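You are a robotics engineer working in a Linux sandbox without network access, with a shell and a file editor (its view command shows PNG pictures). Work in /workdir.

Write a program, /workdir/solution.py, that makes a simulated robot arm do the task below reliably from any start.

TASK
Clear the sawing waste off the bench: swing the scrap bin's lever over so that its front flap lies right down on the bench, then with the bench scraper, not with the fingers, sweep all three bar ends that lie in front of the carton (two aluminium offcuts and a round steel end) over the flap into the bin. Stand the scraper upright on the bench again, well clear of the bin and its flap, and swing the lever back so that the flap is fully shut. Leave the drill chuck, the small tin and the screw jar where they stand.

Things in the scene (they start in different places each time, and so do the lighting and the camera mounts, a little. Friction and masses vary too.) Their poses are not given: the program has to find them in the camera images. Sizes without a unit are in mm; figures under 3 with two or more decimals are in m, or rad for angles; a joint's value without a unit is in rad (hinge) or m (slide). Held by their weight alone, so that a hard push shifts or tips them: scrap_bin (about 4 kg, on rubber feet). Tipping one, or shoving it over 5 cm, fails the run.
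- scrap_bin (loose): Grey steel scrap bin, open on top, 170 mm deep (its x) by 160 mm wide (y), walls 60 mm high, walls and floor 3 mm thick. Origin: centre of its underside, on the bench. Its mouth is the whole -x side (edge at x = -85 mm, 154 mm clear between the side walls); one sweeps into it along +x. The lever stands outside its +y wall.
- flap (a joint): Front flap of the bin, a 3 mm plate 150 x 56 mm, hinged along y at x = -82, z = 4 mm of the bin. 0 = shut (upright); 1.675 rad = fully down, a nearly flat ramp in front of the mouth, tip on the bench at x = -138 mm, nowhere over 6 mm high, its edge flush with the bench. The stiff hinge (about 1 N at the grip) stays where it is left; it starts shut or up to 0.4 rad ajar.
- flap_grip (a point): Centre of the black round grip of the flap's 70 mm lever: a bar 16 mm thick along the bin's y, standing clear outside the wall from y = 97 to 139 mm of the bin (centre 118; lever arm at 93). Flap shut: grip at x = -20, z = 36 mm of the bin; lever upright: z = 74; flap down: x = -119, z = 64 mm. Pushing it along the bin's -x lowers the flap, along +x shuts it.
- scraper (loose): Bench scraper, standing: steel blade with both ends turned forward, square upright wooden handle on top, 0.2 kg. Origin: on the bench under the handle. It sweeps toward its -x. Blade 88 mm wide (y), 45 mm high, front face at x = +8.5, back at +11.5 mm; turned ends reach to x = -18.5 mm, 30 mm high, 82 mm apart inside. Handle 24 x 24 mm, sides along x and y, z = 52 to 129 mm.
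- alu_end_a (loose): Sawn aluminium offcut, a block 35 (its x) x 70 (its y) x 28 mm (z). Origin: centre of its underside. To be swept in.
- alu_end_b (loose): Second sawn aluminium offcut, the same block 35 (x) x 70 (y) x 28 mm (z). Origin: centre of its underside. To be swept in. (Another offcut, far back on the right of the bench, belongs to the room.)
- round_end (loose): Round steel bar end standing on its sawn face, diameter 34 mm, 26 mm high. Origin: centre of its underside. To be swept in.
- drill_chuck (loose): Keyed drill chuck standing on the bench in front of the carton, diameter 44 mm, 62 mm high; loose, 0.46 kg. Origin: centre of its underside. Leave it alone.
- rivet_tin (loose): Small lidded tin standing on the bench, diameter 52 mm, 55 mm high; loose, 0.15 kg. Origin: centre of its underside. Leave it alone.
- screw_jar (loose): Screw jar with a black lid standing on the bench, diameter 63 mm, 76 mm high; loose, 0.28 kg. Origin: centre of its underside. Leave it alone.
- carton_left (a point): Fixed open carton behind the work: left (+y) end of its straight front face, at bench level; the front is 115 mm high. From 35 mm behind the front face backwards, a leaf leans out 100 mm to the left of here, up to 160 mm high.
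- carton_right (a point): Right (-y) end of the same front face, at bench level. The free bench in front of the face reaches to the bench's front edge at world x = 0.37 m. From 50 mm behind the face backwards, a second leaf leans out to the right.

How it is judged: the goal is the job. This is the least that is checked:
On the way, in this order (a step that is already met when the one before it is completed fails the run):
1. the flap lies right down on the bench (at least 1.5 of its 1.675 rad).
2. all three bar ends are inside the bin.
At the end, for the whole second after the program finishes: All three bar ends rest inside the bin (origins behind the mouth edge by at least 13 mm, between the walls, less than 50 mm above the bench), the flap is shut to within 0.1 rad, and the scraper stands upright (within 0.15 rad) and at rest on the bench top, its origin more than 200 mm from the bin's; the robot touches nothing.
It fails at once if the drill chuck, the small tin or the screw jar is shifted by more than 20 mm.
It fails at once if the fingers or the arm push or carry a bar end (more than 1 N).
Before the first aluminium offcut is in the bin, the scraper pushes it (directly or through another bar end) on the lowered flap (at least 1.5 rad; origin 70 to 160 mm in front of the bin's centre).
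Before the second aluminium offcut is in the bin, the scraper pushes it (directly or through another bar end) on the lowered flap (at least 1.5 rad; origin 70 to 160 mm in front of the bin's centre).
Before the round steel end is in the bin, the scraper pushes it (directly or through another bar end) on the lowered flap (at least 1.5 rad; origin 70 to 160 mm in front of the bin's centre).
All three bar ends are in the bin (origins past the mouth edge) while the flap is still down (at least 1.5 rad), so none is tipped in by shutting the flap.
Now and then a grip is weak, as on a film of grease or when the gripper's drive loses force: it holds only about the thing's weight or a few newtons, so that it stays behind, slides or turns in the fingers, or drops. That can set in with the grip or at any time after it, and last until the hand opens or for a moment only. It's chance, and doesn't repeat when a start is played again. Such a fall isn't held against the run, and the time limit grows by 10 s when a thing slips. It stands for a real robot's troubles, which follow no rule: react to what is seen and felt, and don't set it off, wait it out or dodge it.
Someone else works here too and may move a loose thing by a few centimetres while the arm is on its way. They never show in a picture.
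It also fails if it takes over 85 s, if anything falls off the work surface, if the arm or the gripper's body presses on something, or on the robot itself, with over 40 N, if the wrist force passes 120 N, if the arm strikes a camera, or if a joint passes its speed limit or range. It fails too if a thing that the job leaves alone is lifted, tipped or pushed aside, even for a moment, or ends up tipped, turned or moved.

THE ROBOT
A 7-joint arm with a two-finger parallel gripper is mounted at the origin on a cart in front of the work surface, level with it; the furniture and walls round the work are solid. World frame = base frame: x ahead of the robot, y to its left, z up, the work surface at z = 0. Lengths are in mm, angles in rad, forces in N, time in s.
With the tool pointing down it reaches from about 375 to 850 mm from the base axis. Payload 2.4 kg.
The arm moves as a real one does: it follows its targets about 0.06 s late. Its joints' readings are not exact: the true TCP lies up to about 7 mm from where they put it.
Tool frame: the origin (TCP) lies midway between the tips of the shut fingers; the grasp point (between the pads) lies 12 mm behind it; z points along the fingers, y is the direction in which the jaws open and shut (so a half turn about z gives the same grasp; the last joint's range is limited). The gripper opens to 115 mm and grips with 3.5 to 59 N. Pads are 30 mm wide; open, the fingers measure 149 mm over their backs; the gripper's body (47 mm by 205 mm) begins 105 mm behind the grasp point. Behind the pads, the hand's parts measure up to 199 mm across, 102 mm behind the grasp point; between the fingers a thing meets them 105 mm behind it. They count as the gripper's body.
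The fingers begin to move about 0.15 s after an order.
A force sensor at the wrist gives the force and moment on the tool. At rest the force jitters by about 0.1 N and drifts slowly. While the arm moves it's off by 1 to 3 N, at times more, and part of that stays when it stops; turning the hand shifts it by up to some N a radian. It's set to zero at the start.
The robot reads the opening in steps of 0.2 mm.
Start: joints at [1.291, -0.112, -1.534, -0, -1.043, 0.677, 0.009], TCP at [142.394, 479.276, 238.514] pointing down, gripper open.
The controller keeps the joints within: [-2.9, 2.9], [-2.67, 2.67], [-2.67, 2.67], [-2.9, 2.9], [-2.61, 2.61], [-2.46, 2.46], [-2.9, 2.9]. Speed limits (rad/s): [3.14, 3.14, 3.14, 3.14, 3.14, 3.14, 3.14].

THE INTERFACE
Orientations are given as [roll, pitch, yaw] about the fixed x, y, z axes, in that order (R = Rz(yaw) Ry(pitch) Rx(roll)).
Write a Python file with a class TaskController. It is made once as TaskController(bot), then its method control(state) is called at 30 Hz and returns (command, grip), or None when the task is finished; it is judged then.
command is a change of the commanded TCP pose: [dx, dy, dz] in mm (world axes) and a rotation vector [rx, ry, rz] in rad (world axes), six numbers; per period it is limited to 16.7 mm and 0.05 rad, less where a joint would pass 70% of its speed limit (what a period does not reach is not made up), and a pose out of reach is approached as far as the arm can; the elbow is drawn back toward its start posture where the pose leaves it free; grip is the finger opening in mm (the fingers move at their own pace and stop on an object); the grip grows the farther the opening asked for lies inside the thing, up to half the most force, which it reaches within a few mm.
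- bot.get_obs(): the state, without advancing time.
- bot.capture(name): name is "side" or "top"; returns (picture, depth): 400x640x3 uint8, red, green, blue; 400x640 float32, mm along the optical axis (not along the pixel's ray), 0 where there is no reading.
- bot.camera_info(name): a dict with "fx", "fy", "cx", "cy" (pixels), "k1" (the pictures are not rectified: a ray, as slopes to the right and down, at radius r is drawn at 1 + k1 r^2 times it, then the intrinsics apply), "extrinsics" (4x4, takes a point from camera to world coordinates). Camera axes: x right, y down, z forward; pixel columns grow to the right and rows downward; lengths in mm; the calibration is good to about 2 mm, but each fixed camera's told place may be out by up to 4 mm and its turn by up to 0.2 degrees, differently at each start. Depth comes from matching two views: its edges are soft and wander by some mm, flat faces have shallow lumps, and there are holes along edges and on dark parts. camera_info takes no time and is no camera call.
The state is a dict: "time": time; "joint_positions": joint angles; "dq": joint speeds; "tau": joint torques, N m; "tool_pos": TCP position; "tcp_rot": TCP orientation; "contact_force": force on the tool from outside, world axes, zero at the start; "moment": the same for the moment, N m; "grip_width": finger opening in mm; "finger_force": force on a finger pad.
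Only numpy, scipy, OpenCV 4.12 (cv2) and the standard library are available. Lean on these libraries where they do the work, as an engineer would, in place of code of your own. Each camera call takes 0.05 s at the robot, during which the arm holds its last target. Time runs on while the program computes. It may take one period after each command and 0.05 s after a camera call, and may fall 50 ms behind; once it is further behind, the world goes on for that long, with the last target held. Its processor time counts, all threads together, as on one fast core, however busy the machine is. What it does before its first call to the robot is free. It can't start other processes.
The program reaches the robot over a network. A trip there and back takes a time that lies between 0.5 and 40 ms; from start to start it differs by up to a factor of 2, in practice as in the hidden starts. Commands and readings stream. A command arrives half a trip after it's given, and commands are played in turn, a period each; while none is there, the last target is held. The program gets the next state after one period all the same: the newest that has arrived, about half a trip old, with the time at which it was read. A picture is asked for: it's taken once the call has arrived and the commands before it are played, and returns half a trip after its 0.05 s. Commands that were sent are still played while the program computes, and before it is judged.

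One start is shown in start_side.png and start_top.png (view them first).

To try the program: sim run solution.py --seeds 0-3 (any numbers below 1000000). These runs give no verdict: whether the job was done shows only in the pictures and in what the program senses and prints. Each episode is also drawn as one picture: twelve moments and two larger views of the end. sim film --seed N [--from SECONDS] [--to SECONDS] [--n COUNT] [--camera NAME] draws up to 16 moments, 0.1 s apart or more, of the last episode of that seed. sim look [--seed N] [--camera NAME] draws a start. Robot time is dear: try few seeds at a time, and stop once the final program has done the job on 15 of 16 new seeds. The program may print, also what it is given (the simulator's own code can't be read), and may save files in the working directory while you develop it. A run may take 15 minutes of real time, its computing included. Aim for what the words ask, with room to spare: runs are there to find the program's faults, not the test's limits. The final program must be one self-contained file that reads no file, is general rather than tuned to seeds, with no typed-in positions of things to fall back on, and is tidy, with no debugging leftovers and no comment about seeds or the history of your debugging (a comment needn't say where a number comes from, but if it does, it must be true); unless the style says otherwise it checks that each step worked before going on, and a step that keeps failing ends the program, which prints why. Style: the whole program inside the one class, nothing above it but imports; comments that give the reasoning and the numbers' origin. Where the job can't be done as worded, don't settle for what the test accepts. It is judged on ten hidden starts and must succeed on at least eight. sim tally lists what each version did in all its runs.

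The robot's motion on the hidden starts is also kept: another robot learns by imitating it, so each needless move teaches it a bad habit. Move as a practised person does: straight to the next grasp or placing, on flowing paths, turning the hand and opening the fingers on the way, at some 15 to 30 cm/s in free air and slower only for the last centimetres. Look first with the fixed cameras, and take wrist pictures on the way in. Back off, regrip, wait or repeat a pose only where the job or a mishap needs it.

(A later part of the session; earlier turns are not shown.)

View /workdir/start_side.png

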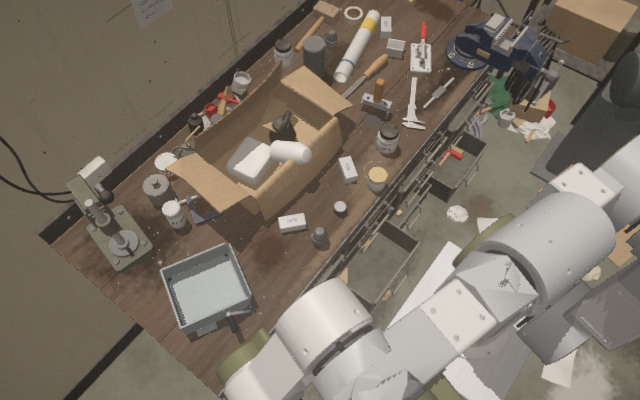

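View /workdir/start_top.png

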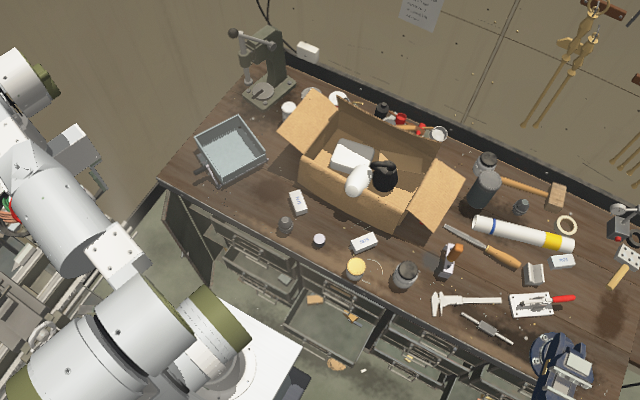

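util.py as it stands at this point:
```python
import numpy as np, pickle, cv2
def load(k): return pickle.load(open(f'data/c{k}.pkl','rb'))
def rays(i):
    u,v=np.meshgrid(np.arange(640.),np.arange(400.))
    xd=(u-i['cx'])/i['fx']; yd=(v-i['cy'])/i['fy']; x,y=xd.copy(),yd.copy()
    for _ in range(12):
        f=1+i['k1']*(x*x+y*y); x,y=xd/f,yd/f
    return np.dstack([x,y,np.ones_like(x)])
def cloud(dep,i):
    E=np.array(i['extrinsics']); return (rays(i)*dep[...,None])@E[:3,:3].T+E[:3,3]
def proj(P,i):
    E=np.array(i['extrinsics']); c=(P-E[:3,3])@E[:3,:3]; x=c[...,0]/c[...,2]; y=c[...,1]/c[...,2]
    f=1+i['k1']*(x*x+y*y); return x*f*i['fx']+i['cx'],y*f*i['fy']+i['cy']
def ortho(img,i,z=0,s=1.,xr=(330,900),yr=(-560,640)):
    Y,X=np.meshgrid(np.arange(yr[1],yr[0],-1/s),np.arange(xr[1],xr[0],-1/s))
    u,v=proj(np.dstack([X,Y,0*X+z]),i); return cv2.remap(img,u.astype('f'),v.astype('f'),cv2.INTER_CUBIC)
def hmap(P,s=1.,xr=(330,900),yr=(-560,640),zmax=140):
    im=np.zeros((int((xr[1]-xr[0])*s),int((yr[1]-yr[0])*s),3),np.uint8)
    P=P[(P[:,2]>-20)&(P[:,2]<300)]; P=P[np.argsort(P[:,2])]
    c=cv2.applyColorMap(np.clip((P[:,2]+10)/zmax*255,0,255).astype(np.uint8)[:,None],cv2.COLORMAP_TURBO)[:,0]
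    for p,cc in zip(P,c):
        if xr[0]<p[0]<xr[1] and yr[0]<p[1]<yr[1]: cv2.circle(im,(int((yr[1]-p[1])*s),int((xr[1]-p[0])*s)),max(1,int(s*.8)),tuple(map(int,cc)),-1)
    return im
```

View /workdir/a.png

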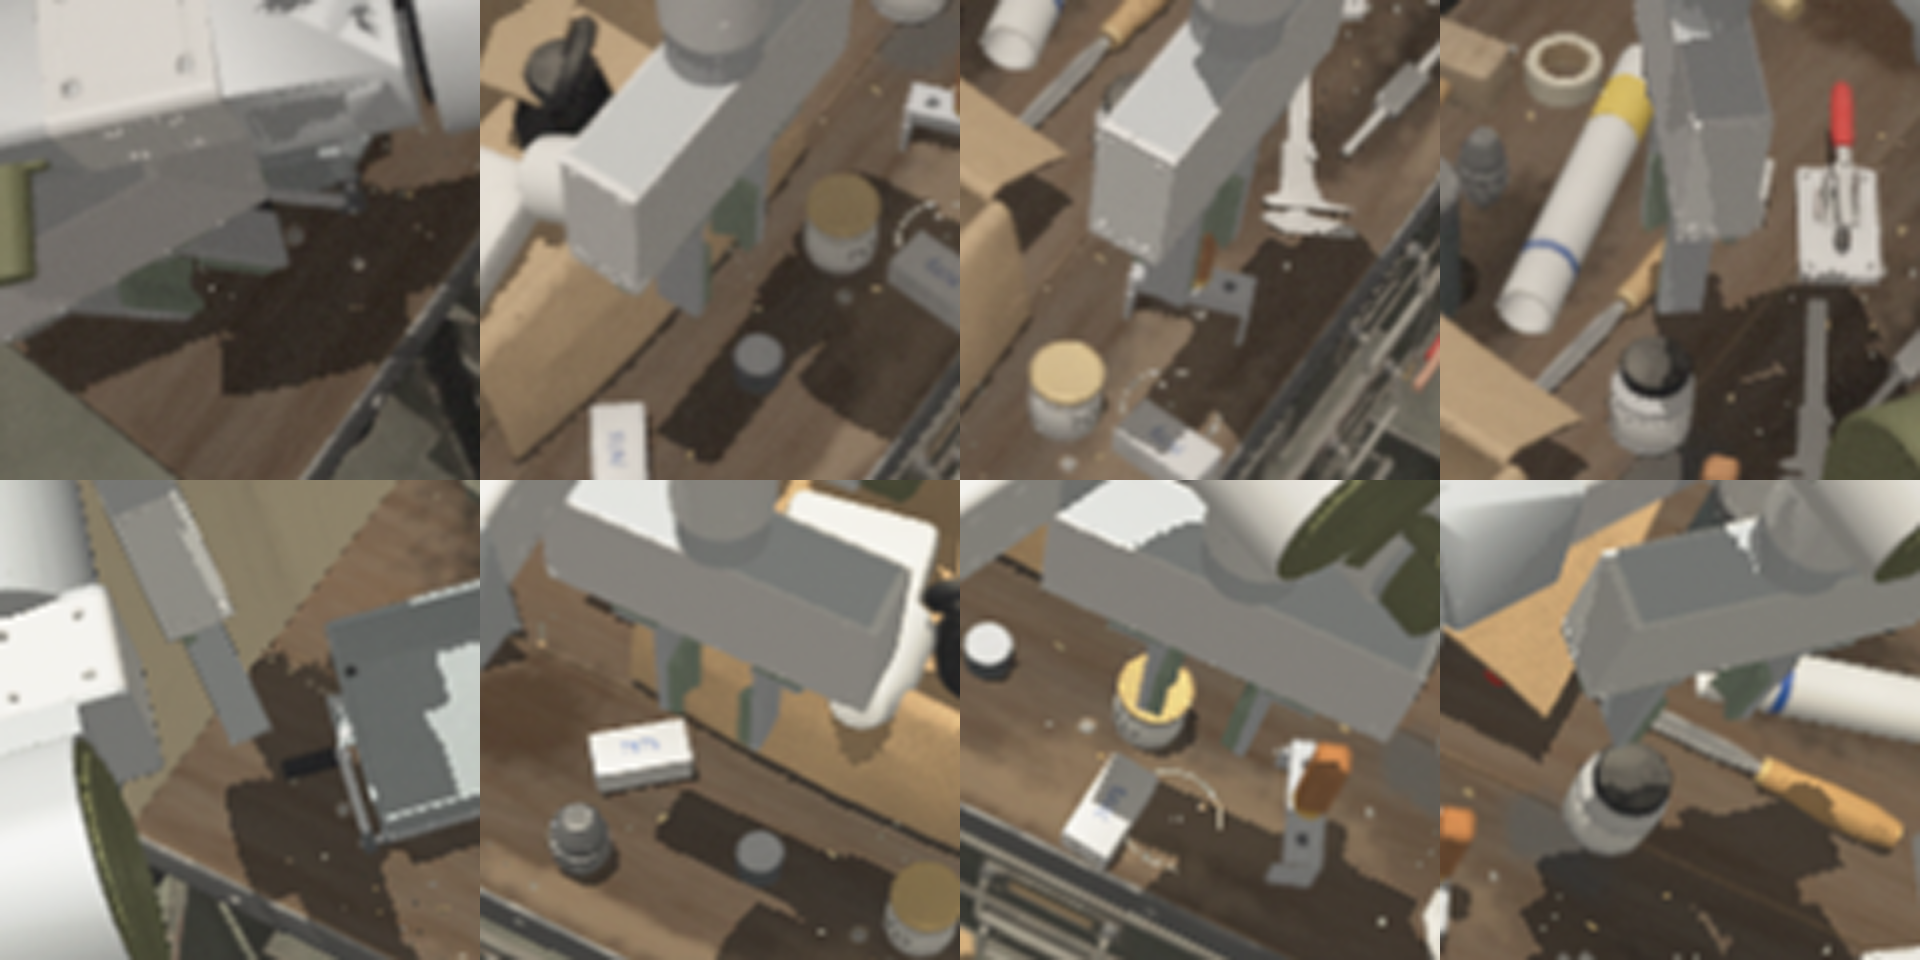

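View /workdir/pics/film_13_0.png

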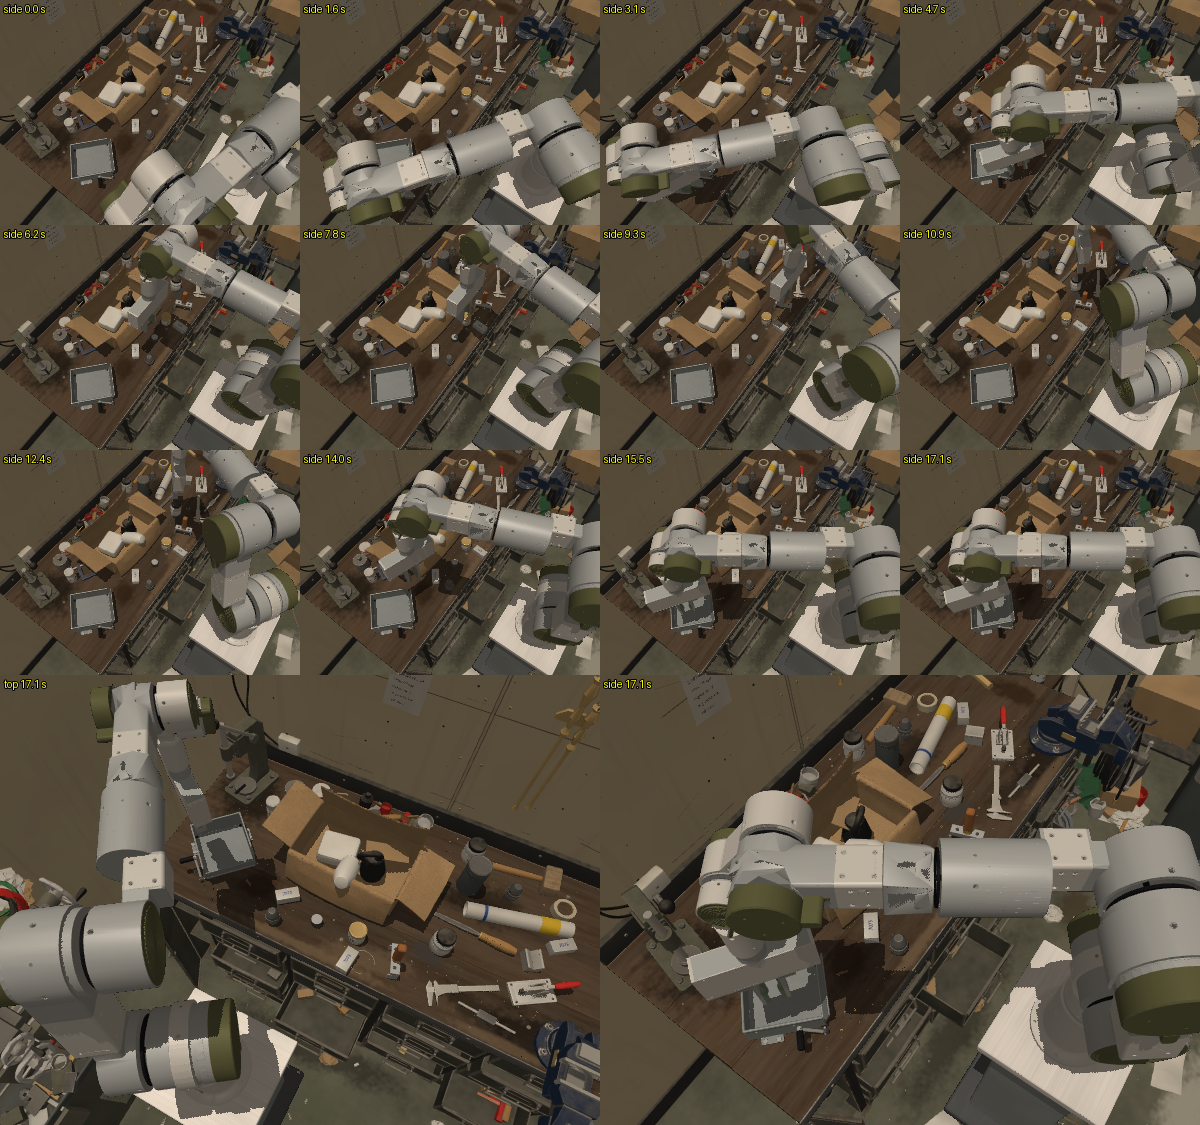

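```bash
cd /workdir; mkdir -p parts; cat > parts/0_head.py <<'E'
from collections import deque
from types import SimpleNamespace

import cv2
import numpy as np
from scipy.ndimage import gaussian_filter1d, maximum_filter1d
from scipy.optimize import least_squares
from scipy.spatial.transform import Rotation


class TaskController:
    """Lower the bin's flap, sweep three bar ends in with the scraper, shut the flap.

    Units are mm, rad, N and s. A thing's pose is (x, y, z, yaw). The hand's pose is
    (x, y, z, heading, tilt): the jaws open along the heading, and the tilt leans the
    hand's body toward it. The job is a generator that yields once per control period.
    """

    class Failure(Exception):
        """A step that cannot be done; the text says why."""

    DT = 1 / 30
    CAMERAS = ("side", "top")

    # Shapes from the task's sizes, as boxes (x0, x1, y0, y1, z0, z1) or a radius and a
    # height. The scraper is turned half round, so that it sweeps along its +x; the
    # size of the plate under its handle was read from the pictures.
    BOXES = {
        "bin": np.array([(-85, 85, 77, 80, 0, 60), (-85, 85, -80, -77, 0, 60),
                         (82, 85, -80, 80, 0, 60)], float),
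        "scraper": np.array([(-11.5, -8.5, -44, 44, 0, 45), (-11.5, 18.5, 41, 44, 0, 30),
                             (-11.5, 18.5, -44, -41, 0, 30), (-11.5, 11.5, -44, 44, 36, 46),
                             (-12, 12, -12, 12, 46, 129)], float),
        "block": np.array([(-17.5, 17.5, -35, 35, 0, 28)], float),
    }
    CYLINDERS = {"round": (17, 26), "chuck": (22, 62), "tin": (26, 55), "jar": (31.5, 76)}
    BYSTANDERS = ("jar", "tin", "chuck")

    # The flap's hinge in the bin's x and z, its travel, and the lever: 70 mm long and
    # atan(32 / 62) above level when the flap is shut.
    HINGE_X, HINGE_Z, FLAP_DOWN = -82.0, 4.0, 1.675
    LEVER, LEVER_SHUT = 70.0, 0.476
    BENCH_EDGE = 370.0

    # The part of the bench that is searched, as a grid of 3 mm cells.
    CELL = 3.0
    GRID_X = np.arange(340.0, 700.0, CELL)
    GRID_Y = np.arange(-520.0, 560.0, CELL)

E
cat > parts/2_see.py <<'E'
    # ------------------------------------------------------------------ geometry

    @staticmethod
    def unit(angle):
        return np.stack([np.cos(angle), np.sin(angle)], -1)

    @staticmethod
    def wrap(angle):
        return (angle + np.pi) % (2 * np.pi) - np.pi

    @staticmethod
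    def to_local(pose, points):
        """World points (2D or 3D) in the frame of a thing."""
        c, s = np.cos(pose[3]), np.sin(pose[3])
        n = np.shape(points)[-1]
        return (points - pose[:n]) @ np.array([[c, -s, 0], [s, c, 0], [0, 0, 1]])[:n, :n]

    @staticmethod
    def to_world(pose, points):
        c, s = np.cos(pose[3]), np.sin(pose[3])
        n = np.shape(points)[-1]
        return points @ np.array([[c, s, 0], [-s, c, 0], [0, 0, 1]])[:n, :n] + pose[:n]

    @staticmethod
    def box_distance(boxes, points):
        """Signed distance from 2D or 3D points to the nearest of some boxes."""
        best = np.inf
        for box in boxes:
            gaps = [np.maximum(box[2 * i] - points[..., i], points[..., i] - box[2 * i + 1])
                    for i in range(points.shape[-1])]
            outside = np.sqrt(sum(np.maximum(g, 0) ** 2 for g in gaps))
            best = np.minimum(best, outside + np.minimum(np.maximum.reduce(gaps), 0))
        return best

    def distance(self, kind, pose, points):
        """Signed distance from 3D points to a thing, or from 2D points to its footprint."""
        local = self.to_local(pose, points)
        if kind in self.BOXES:
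            return self.box_distance(self.BOXES[kind], local)
        radius, height = self.CYLINDERS[kind]
        radial = np.hypot(local[..., 0], local[..., 1])
        if local.shape[-1] == 2:
            return radial - radius
        return self.box_distance([(-radius, radius, 0, height)], np.stack([radial, local[..., 2]], -1))

    def height_of(self, kind):
        return self.BOXES[kind][:, 5].max() if kind in self.BOXES else self.CYLINDERS[kind][1]

    # ------------------------------------------------------------------ cameras

    def make_camera(self, name):
        info = self.bot.camera_info(name)
        matrix = np.array([[info["fx"], 0, info["cx"]], [0, info["fy"], info["cy"]], [0, 0, 1]])
        distortion = np.array([info["k1"], 0, 0, 0])
        # The inverse of the identity rectification holds each pixel's undistorted slopes.
        slopes = cv2.initInverseRectificationMap(matrix, distortion, None, np.eye(3), (640, 400), cv2.CV_32FC2)[0]
        camera = SimpleNamespace(name=name, info=info, slopes=np.dstack([slopes, np.ones((400, 640), np.float32)]))
        extrinsics = np.array(info["extrinsics"], float)
        self.place_camera(camera, extrinsics[:3, :3], extrinsics[:3, 3])
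        return camera

    def place_camera(self, camera, rotation, position):
        camera.rotation, camera.position, camera.maps = rotation, position, {}
        camera.rays = cv2.transform(camera.slopes, rotation)
        # The direction in the picture in which an upright edge rises, at each pixel.
        down = -rotation[2]
        camera.rise = [camera.slopes[..., i] - np.float32(down[i] / down[2]) for i in (0, 1)]
        length = cv2.magnitude(*camera.rise) + 1e-6
        camera.rise = [r / length for r in camera.rise]

    @staticmethod
    def project(camera, points):
        local = (points - camera.position) @ camera.rotation
        x, y, info = local[..., 0] / local[..., 2], local[..., 1] / local[..., 2], camera.info
        scale = 1 + info["k1"] * (x * x + y * y)
        return ((x * scale * info["fx"] + info["cx"]).astype(np.float32),
                (y * scale * info["fy"] + info["cy"]).astype(np.float32))

    def make_view(self, camera, depth):
        """A depth picture as a height per pixel, and as the points that stand above the bench."""
        x, y, z = (camera.rays[..., i] * depth + np.float32(camera.position[i]) for i in range(3))
        z[depth <= 0] = np.nan
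        # Soft depth edges hang a skirt of false points behind each thing. On real walls
        # and tops the height never falls in the direction in which upright edges rise.
        slope = (cv2.Sobel(z, -1, 1, 0, scale=1 / 8) * camera.rise[0]
                 + cv2.Sobel(z, -1, 0, 1, scale=1 / 8) * camera.rise[1])
        on_bench = (x > self.GRID_X[0]) & (x < self.GRID_X[-1]) & (y > self.GRID_Y[0]) & (y < self.GRID_Y[-1])
        keep = on_bench & (z > 10) & (z < 240) & ~(slope < -2)
        return SimpleNamespace(camera=camera, depth=depth, height=z,
                               points=np.stack([x[keep], y[keep], z[keep]], -1).astype(float))

    def look(self, *names):
        return [self.make_view(self.cameras[name], self.bot.capture(name)[1]) for name in names or self.CAMERAS]

    def level_camera(self, camera, depth):
        """Turn and raise a camera's told place so that the bench it sees lies at z = 0."""
        points = (camera.rays[::3, ::3] * depth[::3, ::3, None]).reshape(-1, 3) + camera.position
        points = points[(points[:, 0] > self.BENCH_EDGE + 15) & (points[:, 0] < 850) & (abs(points[:, 1]) < 520)]
        design = np.c_[points[:, :2] - camera.position[:2], np.ones(len(points))]
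        plane = np.zeros(3)
        for band in (12, 6, 4, 4, 4):
            near = abs(points[:, 2] - design @ plane) < band
            plane = np.linalg.lstsq(design[near], points[near, 2], rcond=None)[0]
        turn = Rotation.from_rotvec([-plane[1], plane[0], 0]).as_matrix()
        self.place_camera(camera, turn @ camera.rotation, camera.position - [0, 0, plane[2]])

    def align_cameras(self, views, things):
        """Shift both cameras halfway toward agreeing on where the things stand."""
        first, second = (np.array([self.fit([view], kind, pose)[0][:2] for kind, pose in things]) for view in views)
        shift = np.r_[np.median(second - first, axis=0), 0] / 2
        for view, sign in zip(views, (1, -1)):
            view.camera.position = view.camera.position + sign * shift
            view.camera.maps = {}
            view.points += sign * shift

    # ------------------------------------------------------------------ finding things

    def evidence(self, views, height, tolerance=7.0):
        """Per grid cell: +1 if a surface lies at this height, -1 if the camera sees past it, 0 if hidden."""
        total, seen = 0, 0
        for view in views:
            maps = view.camera.maps
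            if height not in maps:
                x, y = np.meshgrid(self.GRID_X, self.GRID_Y, indexing="ij")
                maps[height] = self.project(view.camera, np.dstack([x, y, np.full_like(x, height)]))
            above = cv2.remap(view.height, *maps[height], cv2.INTER_NEAREST, borderValue=np.nan) - height
            vote = (abs(above) <= tolerance).astype(np.float32) - (above < -tolerance)
            total, seen = total + vote, seen + abs(vote)
        return total / np.maximum(seen, 1)

    def match(self, evidence, outline, reach, yaws):
        """Match a top face (+) and the clear ring round it (-); per cell the best score (at most 1) and yaw."""
        steps = np.arange(-(reach // self.CELL), reach // self.CELL + 1) * self.CELL
        cells = np.dstack(np.meshgrid(steps, steps, indexing="ij"))
        scores = []
        for yaw in yaws:
            gap = outline(self.to_local(np.array([0, 0, 0, yaw]), cells))
            face, ring = gap < 0, (gap > 4) & (gap < 11)
            scores.append(cv2.filter2D(evidence, -1, (face / face.sum() - ring / ring.sum()) / 2,
                                       borderType=cv2.BORDER_CONSTANT))
        return np.max(scores, axis=0), np.asarray(yaws)[np.argmax(scores, axis=0)]

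    def match_top(self, views, kind):
        if kind == "block":
            return self.match(self.evidence(views, 29.0), lambda p: self.box_distance(self.BOXES[kind], p),
                              51, np.arange(12) * np.pi / 12)
        # Radius and height of the top as the cameras see it: the chuck tapers, the jar's lid is narrower.
        radius, height = {"round": (16, 27.0), "chuck": (14, 59.0), "tin": (25, 55.0), "jar": (25, 76.0)}[kind]
        return self.match(self.evidence(views, height), lambda p: np.hypot(p[..., 0], p[..., 1]) - radius,
                          radius + 12, [0.0])

    def peak(self, score, yaw, allowed):
        i, j = np.unravel_index(np.argmax(np.where(allowed, score, -9)), score.shape)
        return np.array([self.GRID_X[i], self.GRID_Y[j], 0, yaw[i, j]]), score[i, j]

    def cells_near(self, pose, radius):
        return np.hypot(self.cells[..., 0] - pose[0], self.cells[..., 1] - pose[1]) < radius

    def fit(self, views, kind, pose, free=None):
        """Refine a pose on the depth points near the shape; also returns how many lie on it."""
        points = np.vstack([view.points for view in views])
        points = points[(abs(points[:, 0] - pose[0]) < 130) & (abs(points[:, 1] - pose[1]) < 130)]
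        if kind in self.BYSTANDERS:
            # Only their lower walls are true cylinders.
            points = points[points[:, 2] < 0.6 * self.height_of(kind)]
        points = points[abs(self.distance(kind, pose, points)) < 9]
        if len(points) < 25:
            return pose, 0
        stride = len(points) // 700 + 1
        points = points[::stride]
        if free is None:
            free = {"block": [0, 1, 2, 3], "round": [0, 1, 2], "bin": [0, 1, 3], "scraper": [0, 1, 3]}.get(kind, [0, 1])
        basis = np.diag([1, 1, 1, 1 / 40])[free]
        result = least_squares(lambda step: self.distance(kind, pose + step @ basis, points), np.zeros(len(free)),
                               loss="soft_l1", f_scale=1.5, ftol=1e-3, max_nfev=12)
        return pose + result.x @ basis, stride * np.exp(-(result.fun / 3) ** 2).sum()

    def find_bin(self, views):
        """The rim is nearly a square; the lever tells which of its sides is the mouth."""
        score, yaw = self.match(self.evidence(views, 56.0, 12.0),
                                lambda p: abs(self.box_distance([(-81, 81, -81, 81)], p)) - 4,
                                132, np.arange(15) * np.pi / 30)
        pose, quality = self.peak(score, yaw, True)
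        if quality < 0.3:
            raise self.Failure("the scrap bin is not in sight")
        turns = [pose + [0, 0, 0, k * np.pi / 2] for k in range(4)]
        pose = max(turns, key=lambda p: self.flap_angle(views, p, lever_only=True)[1])
        pose[3] = self.wrap(pose[3])
        return self.fit(views, "bin", self.fit(views, "bin", pose)[0])[0]

    def flap_angle(self, views, bin_pose, lever_only=False):
        """The angle at which most points lie on the flap and on the lever's grip, and their number."""
        points = self.to_local(bin_pose, np.vstack([view.points for view in views])) - [self.HINGE_X, 0, self.HINGE_Z]
        radius = np.hypot(points[:, 0], points[:, 2])
        grip = points[(abs(points[:, 1] - 119) < 18) & (abs(radius - self.LEVER) < 16)]
        plate = points[(abs(points[:, 1]) < 68) & (abs(radius - 35) < 20) & (points[:, 0] < 5)]
        angles = np.arange(-0.1, 1.8, 0.02)[:, None]
        miss = np.hypot(grip[:, 0] - self.LEVER * np.cos(self.LEVER_SHUT + angles),
                        grip[:, 2] - self.LEVER * np.sin(self.LEVER_SHUT + angles)) - 8
        votes = np.exp(-(np.maximum(miss, 0) / 3) ** 2).sum(1)
        if not lever_only:
            miss = abs(plate[:, 0] * np.cos(angles) + plate[:, 2] * np.sin(angles) + 1)
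            votes += 0.5 * np.exp(-(miss / 3) ** 2).sum(1)
        votes = gaussian_filter1d(votes, 2)
        return float(np.clip(angles[votes.argmax(), 0], 0, self.FLAP_DOWN)), votes.max()

    def find_scraper(self, views, allowed, facing):
        """The standing scraper, or None. Its turned ends tell front from back; `facing` breaks a near tie."""
        plate, yaw = self.match(self.evidence(views, 46.0, 9.0), lambda p: self.box_distance([(-11, 11, -44, 44)], p),
                                57, np.arange(18) * np.pi / 18)
        handle = cv2.blur(np.maximum(self.evidence(views, 105.0, 30.0), 0), (7, 7))
        pose, quality = self.peak(plate + 0.5 * handle, yaw, allowed)
        if quality < 0.5:
            return None
        fits = [self.fit(views, "scraper", pose + [0, 0, 0, turn]) for turn in (0, np.pi)]
        fits = [self.fit(views, "scraper", fit[0]) for fit in fits]
        pose, support = max(fits, key=lambda fit: fit[1] * (1 + 0.02 * np.cos(fit[0][3] - facing)))
        pose[3] = facing + self.wrap(pose[3] - facing)
        return pose if support > 100 else None

    def find_carton(self, views):
        """The carton as a thing whose origin is the middle of its front face, and that face's half length."""
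        points = np.vstack([view.points for view in views])
        # Its front is the longest run of columns whose nearest tall points line up.
        tall = points[(points[:, 2] > 85) & (points[:, 2] < 105)]
        rows = np.arange(self.GRID_Y[0], self.GRID_Y[-1], 10.0)
        columns = [tall[abs(tall[:, 1] - y) < 5, 0] for y in rows]
        front = np.array([np.percentile(c, 15) if len(c) > 3 else np.nan for c in columns])
        runs = np.split(np.arange(len(rows)), np.flatnonzero(~(abs(np.diff(front)) < 18)) + 1)
        run = max(runs, key=len)
        if len(run) < 15:
            raise self.Failure("the carton is not in sight")
        low, high = rows[run[0]] - 5, rows[run[-1]] + 5
        # The face bulges, most at the scraper's height: take a line through its foremost part there.
        line = np.polyfit(rows[run], front[run], 1)
        ahead = np.polyval(line, points[:, 1]) - points[:, 0]
        foot = points[(points[:, 1] > low) & (points[:, 1] < high) & (abs(points[:, 2] - 48) < 10) & (abs(ahead - 10) < 25)]
        line = np.polyfit(foot[:, 1], foot[:, 0], 1)
        line[1] += np.percentile(foot[:, 0] - np.polyval(line, foot[:, 1]), 15) - 3
        middle = (low + high) / 2
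        return np.array([np.polyval(line, middle), middle, 0, -np.arctan(line[0])]), (high - low) / 2

    def find_bar_ends(self, views):
        """The bar ends in sight, in front of the carton or at the bin, as (kind, pose)."""
        allowed = self.sweep_area | self.cells_near(self.bin, 190)
        found = []
        for kind, count in (("block", 2), ("round", 1)):
            score, yaw = self.match_top(views, kind)
            for _ in range(count):
                pose, quality = self.peak(score, yaw, allowed)
                if quality < 0.5:
                    break
                pose = self.fit(views, kind, pose)[0]
                found.append((kind, pose))
                allowed = allowed & (self.distance(kind, pose, self.cells) > 11)
        return found

    def survey(self):
        """Find everything, and correct the cameras' told places on the way."""
        views = []
        for camera in self.cameras.values():
            depth = self.bot.capture(camera.name)[1]
            self.level_camera(camera, depth)
            views.append(self.make_view(camera, depth))
        self.bin = self.find_bin(views)
        self.carton, half = self.find_carton(views)
        # The carton and its two leaves; the left leaf's place is given by the task.
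        self.BOXES = dict(self.BOXES, carton=np.array([(0, 300, -half, half, 0, 140),
                                                       (35, 300, half, half + 100, 0, 160),
                                                       (35, 300, -half - 130, -half, 0, 120)], float))
        local = self.to_local(self.carton, self.cells)
        self.sweep_area = (local[..., 0] < -10) & (local[..., 1] > -half - 110) & (local[..., 1] < half + 200)
        free = (local[..., 0] < 70) & (self.distance("carton", self.carton, self.cells) > 10)
        self.bench_area = free.copy()
        free &= ~self.cells_near(self.bin, 150)
        self.scraper = self.find_scraper(views, free, self.carton[3] + np.pi / 2)
        if self.scraper is None:
            raise self.Failure("the scraper is not in sight")
        free &= ~self.cells_near(self.scraper, 50)
        self.bystanders = {}
        for kind in self.BYSTANDERS:
            pose, quality = self.peak(*self.match_top(views, kind), free)
            if quality < 0.4:
                raise self.Failure(f"the {kind} is not in sight")
            self.bystanders[kind] = pose
            free &= ~self.cells_near(pose, 45)
        self.bar_ends = self.find_bar_ends(views)
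        if len(self.bar_ends) < 3:
            raise self.Failure("not all three bar ends are in sight")
        self.align_cameras(views, self.bar_ends + list(self.bystanders.items()) + [("bin", self.bin)])
        self.bystanders = {kind: self.fit(views, kind, pose)[0] for kind, pose in self.bystanders.items()}
        self.bin = self.fit(views, "bin", self.bin)[0]
        self.flap = self.flap_angle(views, self.bin)[0]

E
cat > parts/1_init.py <<'E'
    def __init__(self, bot):
        self.bot = bot
        self.cells = np.dstack(np.meshgrid(self.GRID_X, self.GRID_Y, indexing="ij"))
        self.cameras = {name: self.make_camera(name) for name in self.CAMERAS}

E
cat parts/*.py > solution.py
cat > tp.py <<'E'
from util import *
import time, solution
T=solution.TaskController
np.set_printoptions(linewidth=250,precision=2,suppress=True)
class Bot:
    def __init__(s,d,j=0): s.d=d; s.j=j
    def camera_info(s,n): return s.d[n+'_i']
    def capture(s,n): return s.d[n][s.j]
    def get_obs(s): return s.d['obs']
def draw(t,d,n,things):
    S=3; im=cv2.resize(d[n][0][0][...,::-1],None,fx=S,fy=S,interpolation=cv2.INTER_CUBIC); cam=t.cameras[n]
    def pl(P,c=(0,0,255)):
        u,v=t.project(cam,P); cv2.polylines(im,[((np.c_[u,v]+.5)*S*16-8).astype(np.int32)],True,c,1,cv2.LINE_AA,4)
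    for k,p in things:
        if k in t.BOXES:
            for b in t.BOXES[k]: pl(t.to_world(p,np.array([[b[0],b[2],b[5]],[b[1],b[2],b[5]],[b[1],b[3],b[5]],[b[0],b[3],b[5]]])*[1,1,k!='carton']))
        else:
            r,h=t.CYLINDERS[k]; a=np.linspace(0,6.28,30); pl(t.to_world(p,np.c_[r*np.cos(a),r*np.sin(a),0*a+h*(k in('round','tin'))]))
    return im
if __name__=='__main__':
  ims=[];SP=[]
  for k in range(12):
    d=load(k); t0=time.process_time(); t=T(Bot(d)); t1=time.process_time()
    t.survey(); t2=time.process_time()
    v=t.look(); th=t.bar_ends+list(t.bystanders.items())+[('bin',t.bin),('scraper',t.scraper)]
    print(k,'t %.2f %.2f'%(t1-t0,t2-t1),'bin',t.bin,'flap %.2f'%t.flap,[round(t.flap_angle([w],t.bin)[0],2) for w in v],round(t.flap_angle(v,t.bin,True)[0],2),'carton',t.carton,t.BOXES['carton'][0,3],'scr',t.scraper,'flip %.2f'%(t.fit(v,'scraper',t.scraper+[0,0,0,np.pi])[1]/t.fit(v,'scraper',t.scraper)[1]),'shift',t.cameras['top'].position-d['top_i']['extrinsics'][:3,3])
    print('   ',*[(kk[:3]+str(np.round((t.fit(v[:1],kk,p)[0]-t.fit(v[1:],kk,p)[0])[[0,1,3]]*[1,1,57],0))) for kk,p in th])
    print('   ',*[kk[:3]+'%.2f'%t.peak(*t.match_top(v,kk),t.cells_near(p,10))[1]+str(p[:3].round()) for kk,p in th[:6]])
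    if k<4: ims.append(draw(t,d,'top',th+[('carton',t.carton)])[300:950,520:1500])
    for w in v:
        L=t.to_local(t.scraper,w.points); SP.append(L[(abs(L[:,0])<35)&(abs(L[:,1])<60)])
  cv2.imwrite('a.png',np.vstack([np.hstack(ims[:2]),np.hstack(ims[2:])]))
  SP=np.vstack(SP); im=np.zeros((700,1300,3),np.uint8)
  for p in SP:
    if 18<abs(p[1])<36 or p[2]>55: im[int(690-p[2]*5)%700,int(200+p[0]*5)]=255
    if abs(p[1])>38: im[int(690-p[2]*5)%700,int(600+p[0]*5)]=255
    if p[2]<28: im[int(350-p[1]*5)%700,int(1000+p[0]*5)]=255
  cv2.imwrite('b.png',cv2.dilate(im,np.ones((2,2))))
E
OMP_NUM_THREADS=1 OPENBLAS_NUM_THREADS=1 python3 tp.py
```

View /workdir/a.png

View /workdir/b.png

```text
0 t 0.09 0.23 bin [556.71 340.88   0.     1.11] flap 0.10 [0.04, 0.12] 0.12 carton [547.47 -60.     0.    -0.05] 175.0 scr [ 558.62 -405.87    0.      2.55] flip 1.07 shift [ 1.73 -2.41 -0.66]
    blo[ 1.  1. -1.] blo[1. 3. 5.] rou[-0. -1.  0.] jar[-0. -0.  0.] tin[-3. -0.  0.] chu[ 1. -1.  0.] bin[0. 4. 0.] scr[-1. -2. -6.]
    blo0.82[ 479. -179.   -1.] blo0.80[411.  64.   1.] rou0.90[457. -42.   0.] jar0.85[ 437. -328.    0.] tin0.83[ 397. -173.    0.] chu0.71[501.  68.   0.]
1 t 0.08 0.21 bin [565.36 319.84   0.     0.78] flap 0.28 [0.3, 0.28] 0.34 carton [551.1  -45.     0.    -0.06] 180.0 scr [ 460.04 -299.27    0.     -1.26] flip 0.94 shift [-1.85  1.86  1.64]
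    blo[ 0. -1.  1.] blo[-2. -1. -5.] rou[-1.  1.  0.] jar[0. 2. 0.] tin[-0.  0.  0.] chu[-2. -4.  0.] bin[0. 2. 0.] scr[ 0.  0. -1.]
    blo0.89[ 403. -180.   -0.] blo0.81[508.  65.  -1.] rou0.89[474. -50.  -0.] jar0.83[ 570. -397.    0.] tin0.84[ 486. -174.    0.] chu0.88[426.  65.   0.]
2 t 0.08 0.20 bin [554.12 320.63   0.     0.82] flap 0.22 [0.22, 0.22] 0.26 carton [554.43 -50.     0.    -0.06] 175.0 scr [ 440.17 -313.4     0.      0.75] flip 0.95 shift [-0.04  0.37 -0.56]
    blo[0. 1. 5.] blo[ 2. -0. -7.] rou[-2. -1.  0.] jar[3. 2. 0.] tin[-1.  0.  0.] chu[-2. -1.  0.] bin[0. 3. 0.] scr[ 1.  2. -1.]
    blo0.83[ 489. -179.    1.] blo0.82[424.  62.  -0.] rou0.71[494. -49.  -2.] jar0.81[ 557. -385.    0.] tin0.84[ 404. -168.    0.] chu0.72[511.  54.   0.]
3 t 0.08 0.20 bin [544.86 317.83   0.     0.99] flap 0.02 [0.0, 0.04] 0.02 carton [552.82 -40.     0.    -0.06] 185.0 scr [ 562.35 -404.6     0.     -1.17] flip 0.94 shift [-1.14  0.55 -2.66]
    blo[-0.  3.  3.] blo[ 2. -0. -3.] rou[ 1. -2.  0.] jar[-2.  0.  0.] tin[-1. -0.  0.] chu[ 0. -2.  0.] bin[ 3.  4. -0.] scr[-1. -1. -1.]
    blo0.81[ 403. -160.   -0.] blo0.76[504.  63.  -1.] rou0.85[446. -62.   0.] jar0.83[ 438. -308.    0.] tin0.85[ 491. -177.    0.] chu0.79[417.  59.   0.]
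4 t 0.08 0.20 bin [572.04 325.48   0.     0.82] flap 0.22 [0.2, 0.22] 0.24 carton [547.93 -55.     0.    -0.05] 180.0 scr [ 560.22 -394.12    0.      0.96] flip 0.96 shift [ 1.69 -1.79  4.62]
    blo[-2. -3.  1.] blo[ 1.  3. -4.] rou[-1. -2.  0.] jar[ 2. -0.  0.] tin[0. 2. 0.] chu[ 1. -5.  0.] bin[-2.  3. -0.] scr[ 3. -0.  4.]
    blo0.88[499.  65.  -0.] blo0.77[ 482. -172.   -1.] rou0.87[472. -71.   0.] jar0.81[ 435. -304.    0.] tin0.82[ 404. -179.    0.] chu0.83[418.  66.   0.]
5 t 0.07 0.20 bin [565.97 335.05   0.     0.89] flap 0.02 [0.0, 0.04] 0.04 carton [545.44 -60.     0.    -0.06] 175.0 scr [ 564.45 -413.44    0.      0.56] flip 0.88 shift [ 2.84 -0.04  2.8 ]
    blo[ 3. -1. -2.] blo[ 1. -0. -0.] rou[-3.  1.  0.] jar[0. 0. 0.] tin[1. 0. 0.] chu[ 1. -5.  0.] bin[-1.  2.  0.] scr[ 0. -2.  0.]
    blo0.84[ 482. -184.    0.] blo0.79[498.  54.   0.] rou0.83[486. -75.  -1.] jar0.86[ 425. -308.    0.] tin0.85[ 403. -166.    0.] chu0.87[422.  58.   0.]
6 t 0.08 0.22 bin [558.7  321.2    0.     0.91] flap 0.32 [0.24, 0.36] 0.36 carton [548.59 -60.     0.    -0.05] 175.0 scr [ 566.45 -398.32    0.      1.5 ] flip 1.02 shift [ 0.12 -0.51 -0.36]
    blo[ 2. -1. -1.] blo[-0.  0. -3.] rou[-0.  1.  0.] jar[-2. -0.  0.] tin[-2.  0.  0.] chu[ 2. -0.  0.] bin[2. 4. 0.] scr[-2.  2.  0.]
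    blo0.90[411.  52.   1.] blo0.85[ 403. -162.   -0.] rou0.82[435. -55.  -1.] jar0.81[ 421. -303.    0.] tin0.84[ 489. -173.    0.] chu0.73[504.  64.   0.]
7 t 0.10 0.29 bin [559.65 341.3    0.     0.87] flap 0.10 [0.12, 0.1] 0.14 carton [546.42 -60.     0.    -0.06] 165.0 scr [ 560.38 -402.33    0.     -1.52] flip 0.93 shift [4.22 0.57 1.49]
    blo[-0. -4.  7.] blo[2. 0. 2.] rou[-1. -3.  0.] jar[0. 1. 0.] tin[ 0. -3.  0.] chu[1. 1. 0.] bin[-1.  3. -0.] scr[-1.  1.  0.]
    blo0.85[ 396. -171.   -0.] blo0.79[415.  54.  -1.] rou0.84[465. -73.  -0.] jar0.88[ 436. -304.    0.] tin0.79[ 487. -162.    0.] chu0.83[506.  49.   0.]
8 t 0.08 0.24 bin [554.79 339.59   0.     1.07] flap 0.26 [0.22, 0.3] 0.3 carton [551.54 -70.     0.    -0.05] 165.0 scr [ 435.54 -328.68    0.      1.46] flip 1.06 shift [ 0.35 -1.37  0.72]
    blo[1. 1. 0.] blo[ 2. -0.  1.] rou[-0. -1.  0.] jar[-2.  1.  0.] tin[ 1. -2.  0.] chu[-1. -1.  0.] bin[-0.  2.  0.] scr[1. 3. 8.]
    blo0.84[ 405. -177.   -1.] blo0.79[502.  54.  -1.] rou0.68[454. -70.  -2.] jar0.85[ 567. -407.    0.] tin0.82[ 489. -173.    0.] chu0.74[422.  52.   0.]
9 t 0.08 0.22 bin [573.93 320.09   0.     1.04] flap 0.22 [0.18, 0.28] 0.28 carton [553.92 -60.     0.    -0.05] 175.0 scr [ 563.16 -392.84    0.      0.74] flip 0.90 shift [-0.17 -0.09  4.18]
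    blo[-0. -0.  2.] blo[-0.  1. -1.] rou[ 3. -0.  0.] jar[ 0. -0.  0.] tin[3. 0. 0.] chu[-3. -2.  0.] bin[0. 4. 0.] scr[-1.  1. -2.]
    blo0.88[ 408. -166.    0.] blo0.83[420.  61.  -0.] rou0.78[500. -40.  -1.] jar0.87[ 450. -320.    0.] tin0.79[ 489. -167.    0.] chu0.76[513.  68.   0.]
10 t 0.08 0.23 bin [572.87 316.52   0.     0.84] flap 0.14 [0.14, 0.14] 0.2 carton [549.3  -90.     0.    -0.05] 205.0 scr [ 428.11 -316.73    0.     -1.19] flip 0.94 shift [0.25 3.02 4.65]
    blo[-0. -1.  0.] blo[-1. -1.  1.] rou[-0.  0.  0.] jar[3. 2. 0.] tin[-0.  1.  0.] chu[ 1. -4.  0.] bin[ 0.  2. -0.] scr[-1.  2.  1.]
    blo0.88[499.  66.  -0.] blo0.82[ 482. -163.   -0.] rou0.80[445. -40.   1.] jar0.81[ 550. -404.    0.] tin0.81[ 403. -162.    0.] chu0.88[425.  66.   0.]
11 t 0.09 0.24 bin [544.78 326.74   0.     0.81] flap 0.04 [0.06, 0.04] 0.06 carton [547.64 -60.     0.    -0.06] 165.0 scr [ 560.12 -400.98    0.      0.78] flip 0.92 shift [ 4.17 -0.17 -0.38]
    blo[-0.  0. -6.] blo[ 2.  1. -2.] rou[ 2. -0.  0.] jar[ 0. -1.  0.] tin[1. 1. 0.] chu[ 1. -2.  0.] bin[0. 5. 0.] scr[1. 2. 0.]
    blo0.83[ 397. -166.   -0.] blo0.86[505.  52.  -1.] rou0.75[462. -57.  -1.] jar0.85[ 430. -308.    0.] tin0.83[ 492. -171.    0.] chu0.81[421.  58.   0.]
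```

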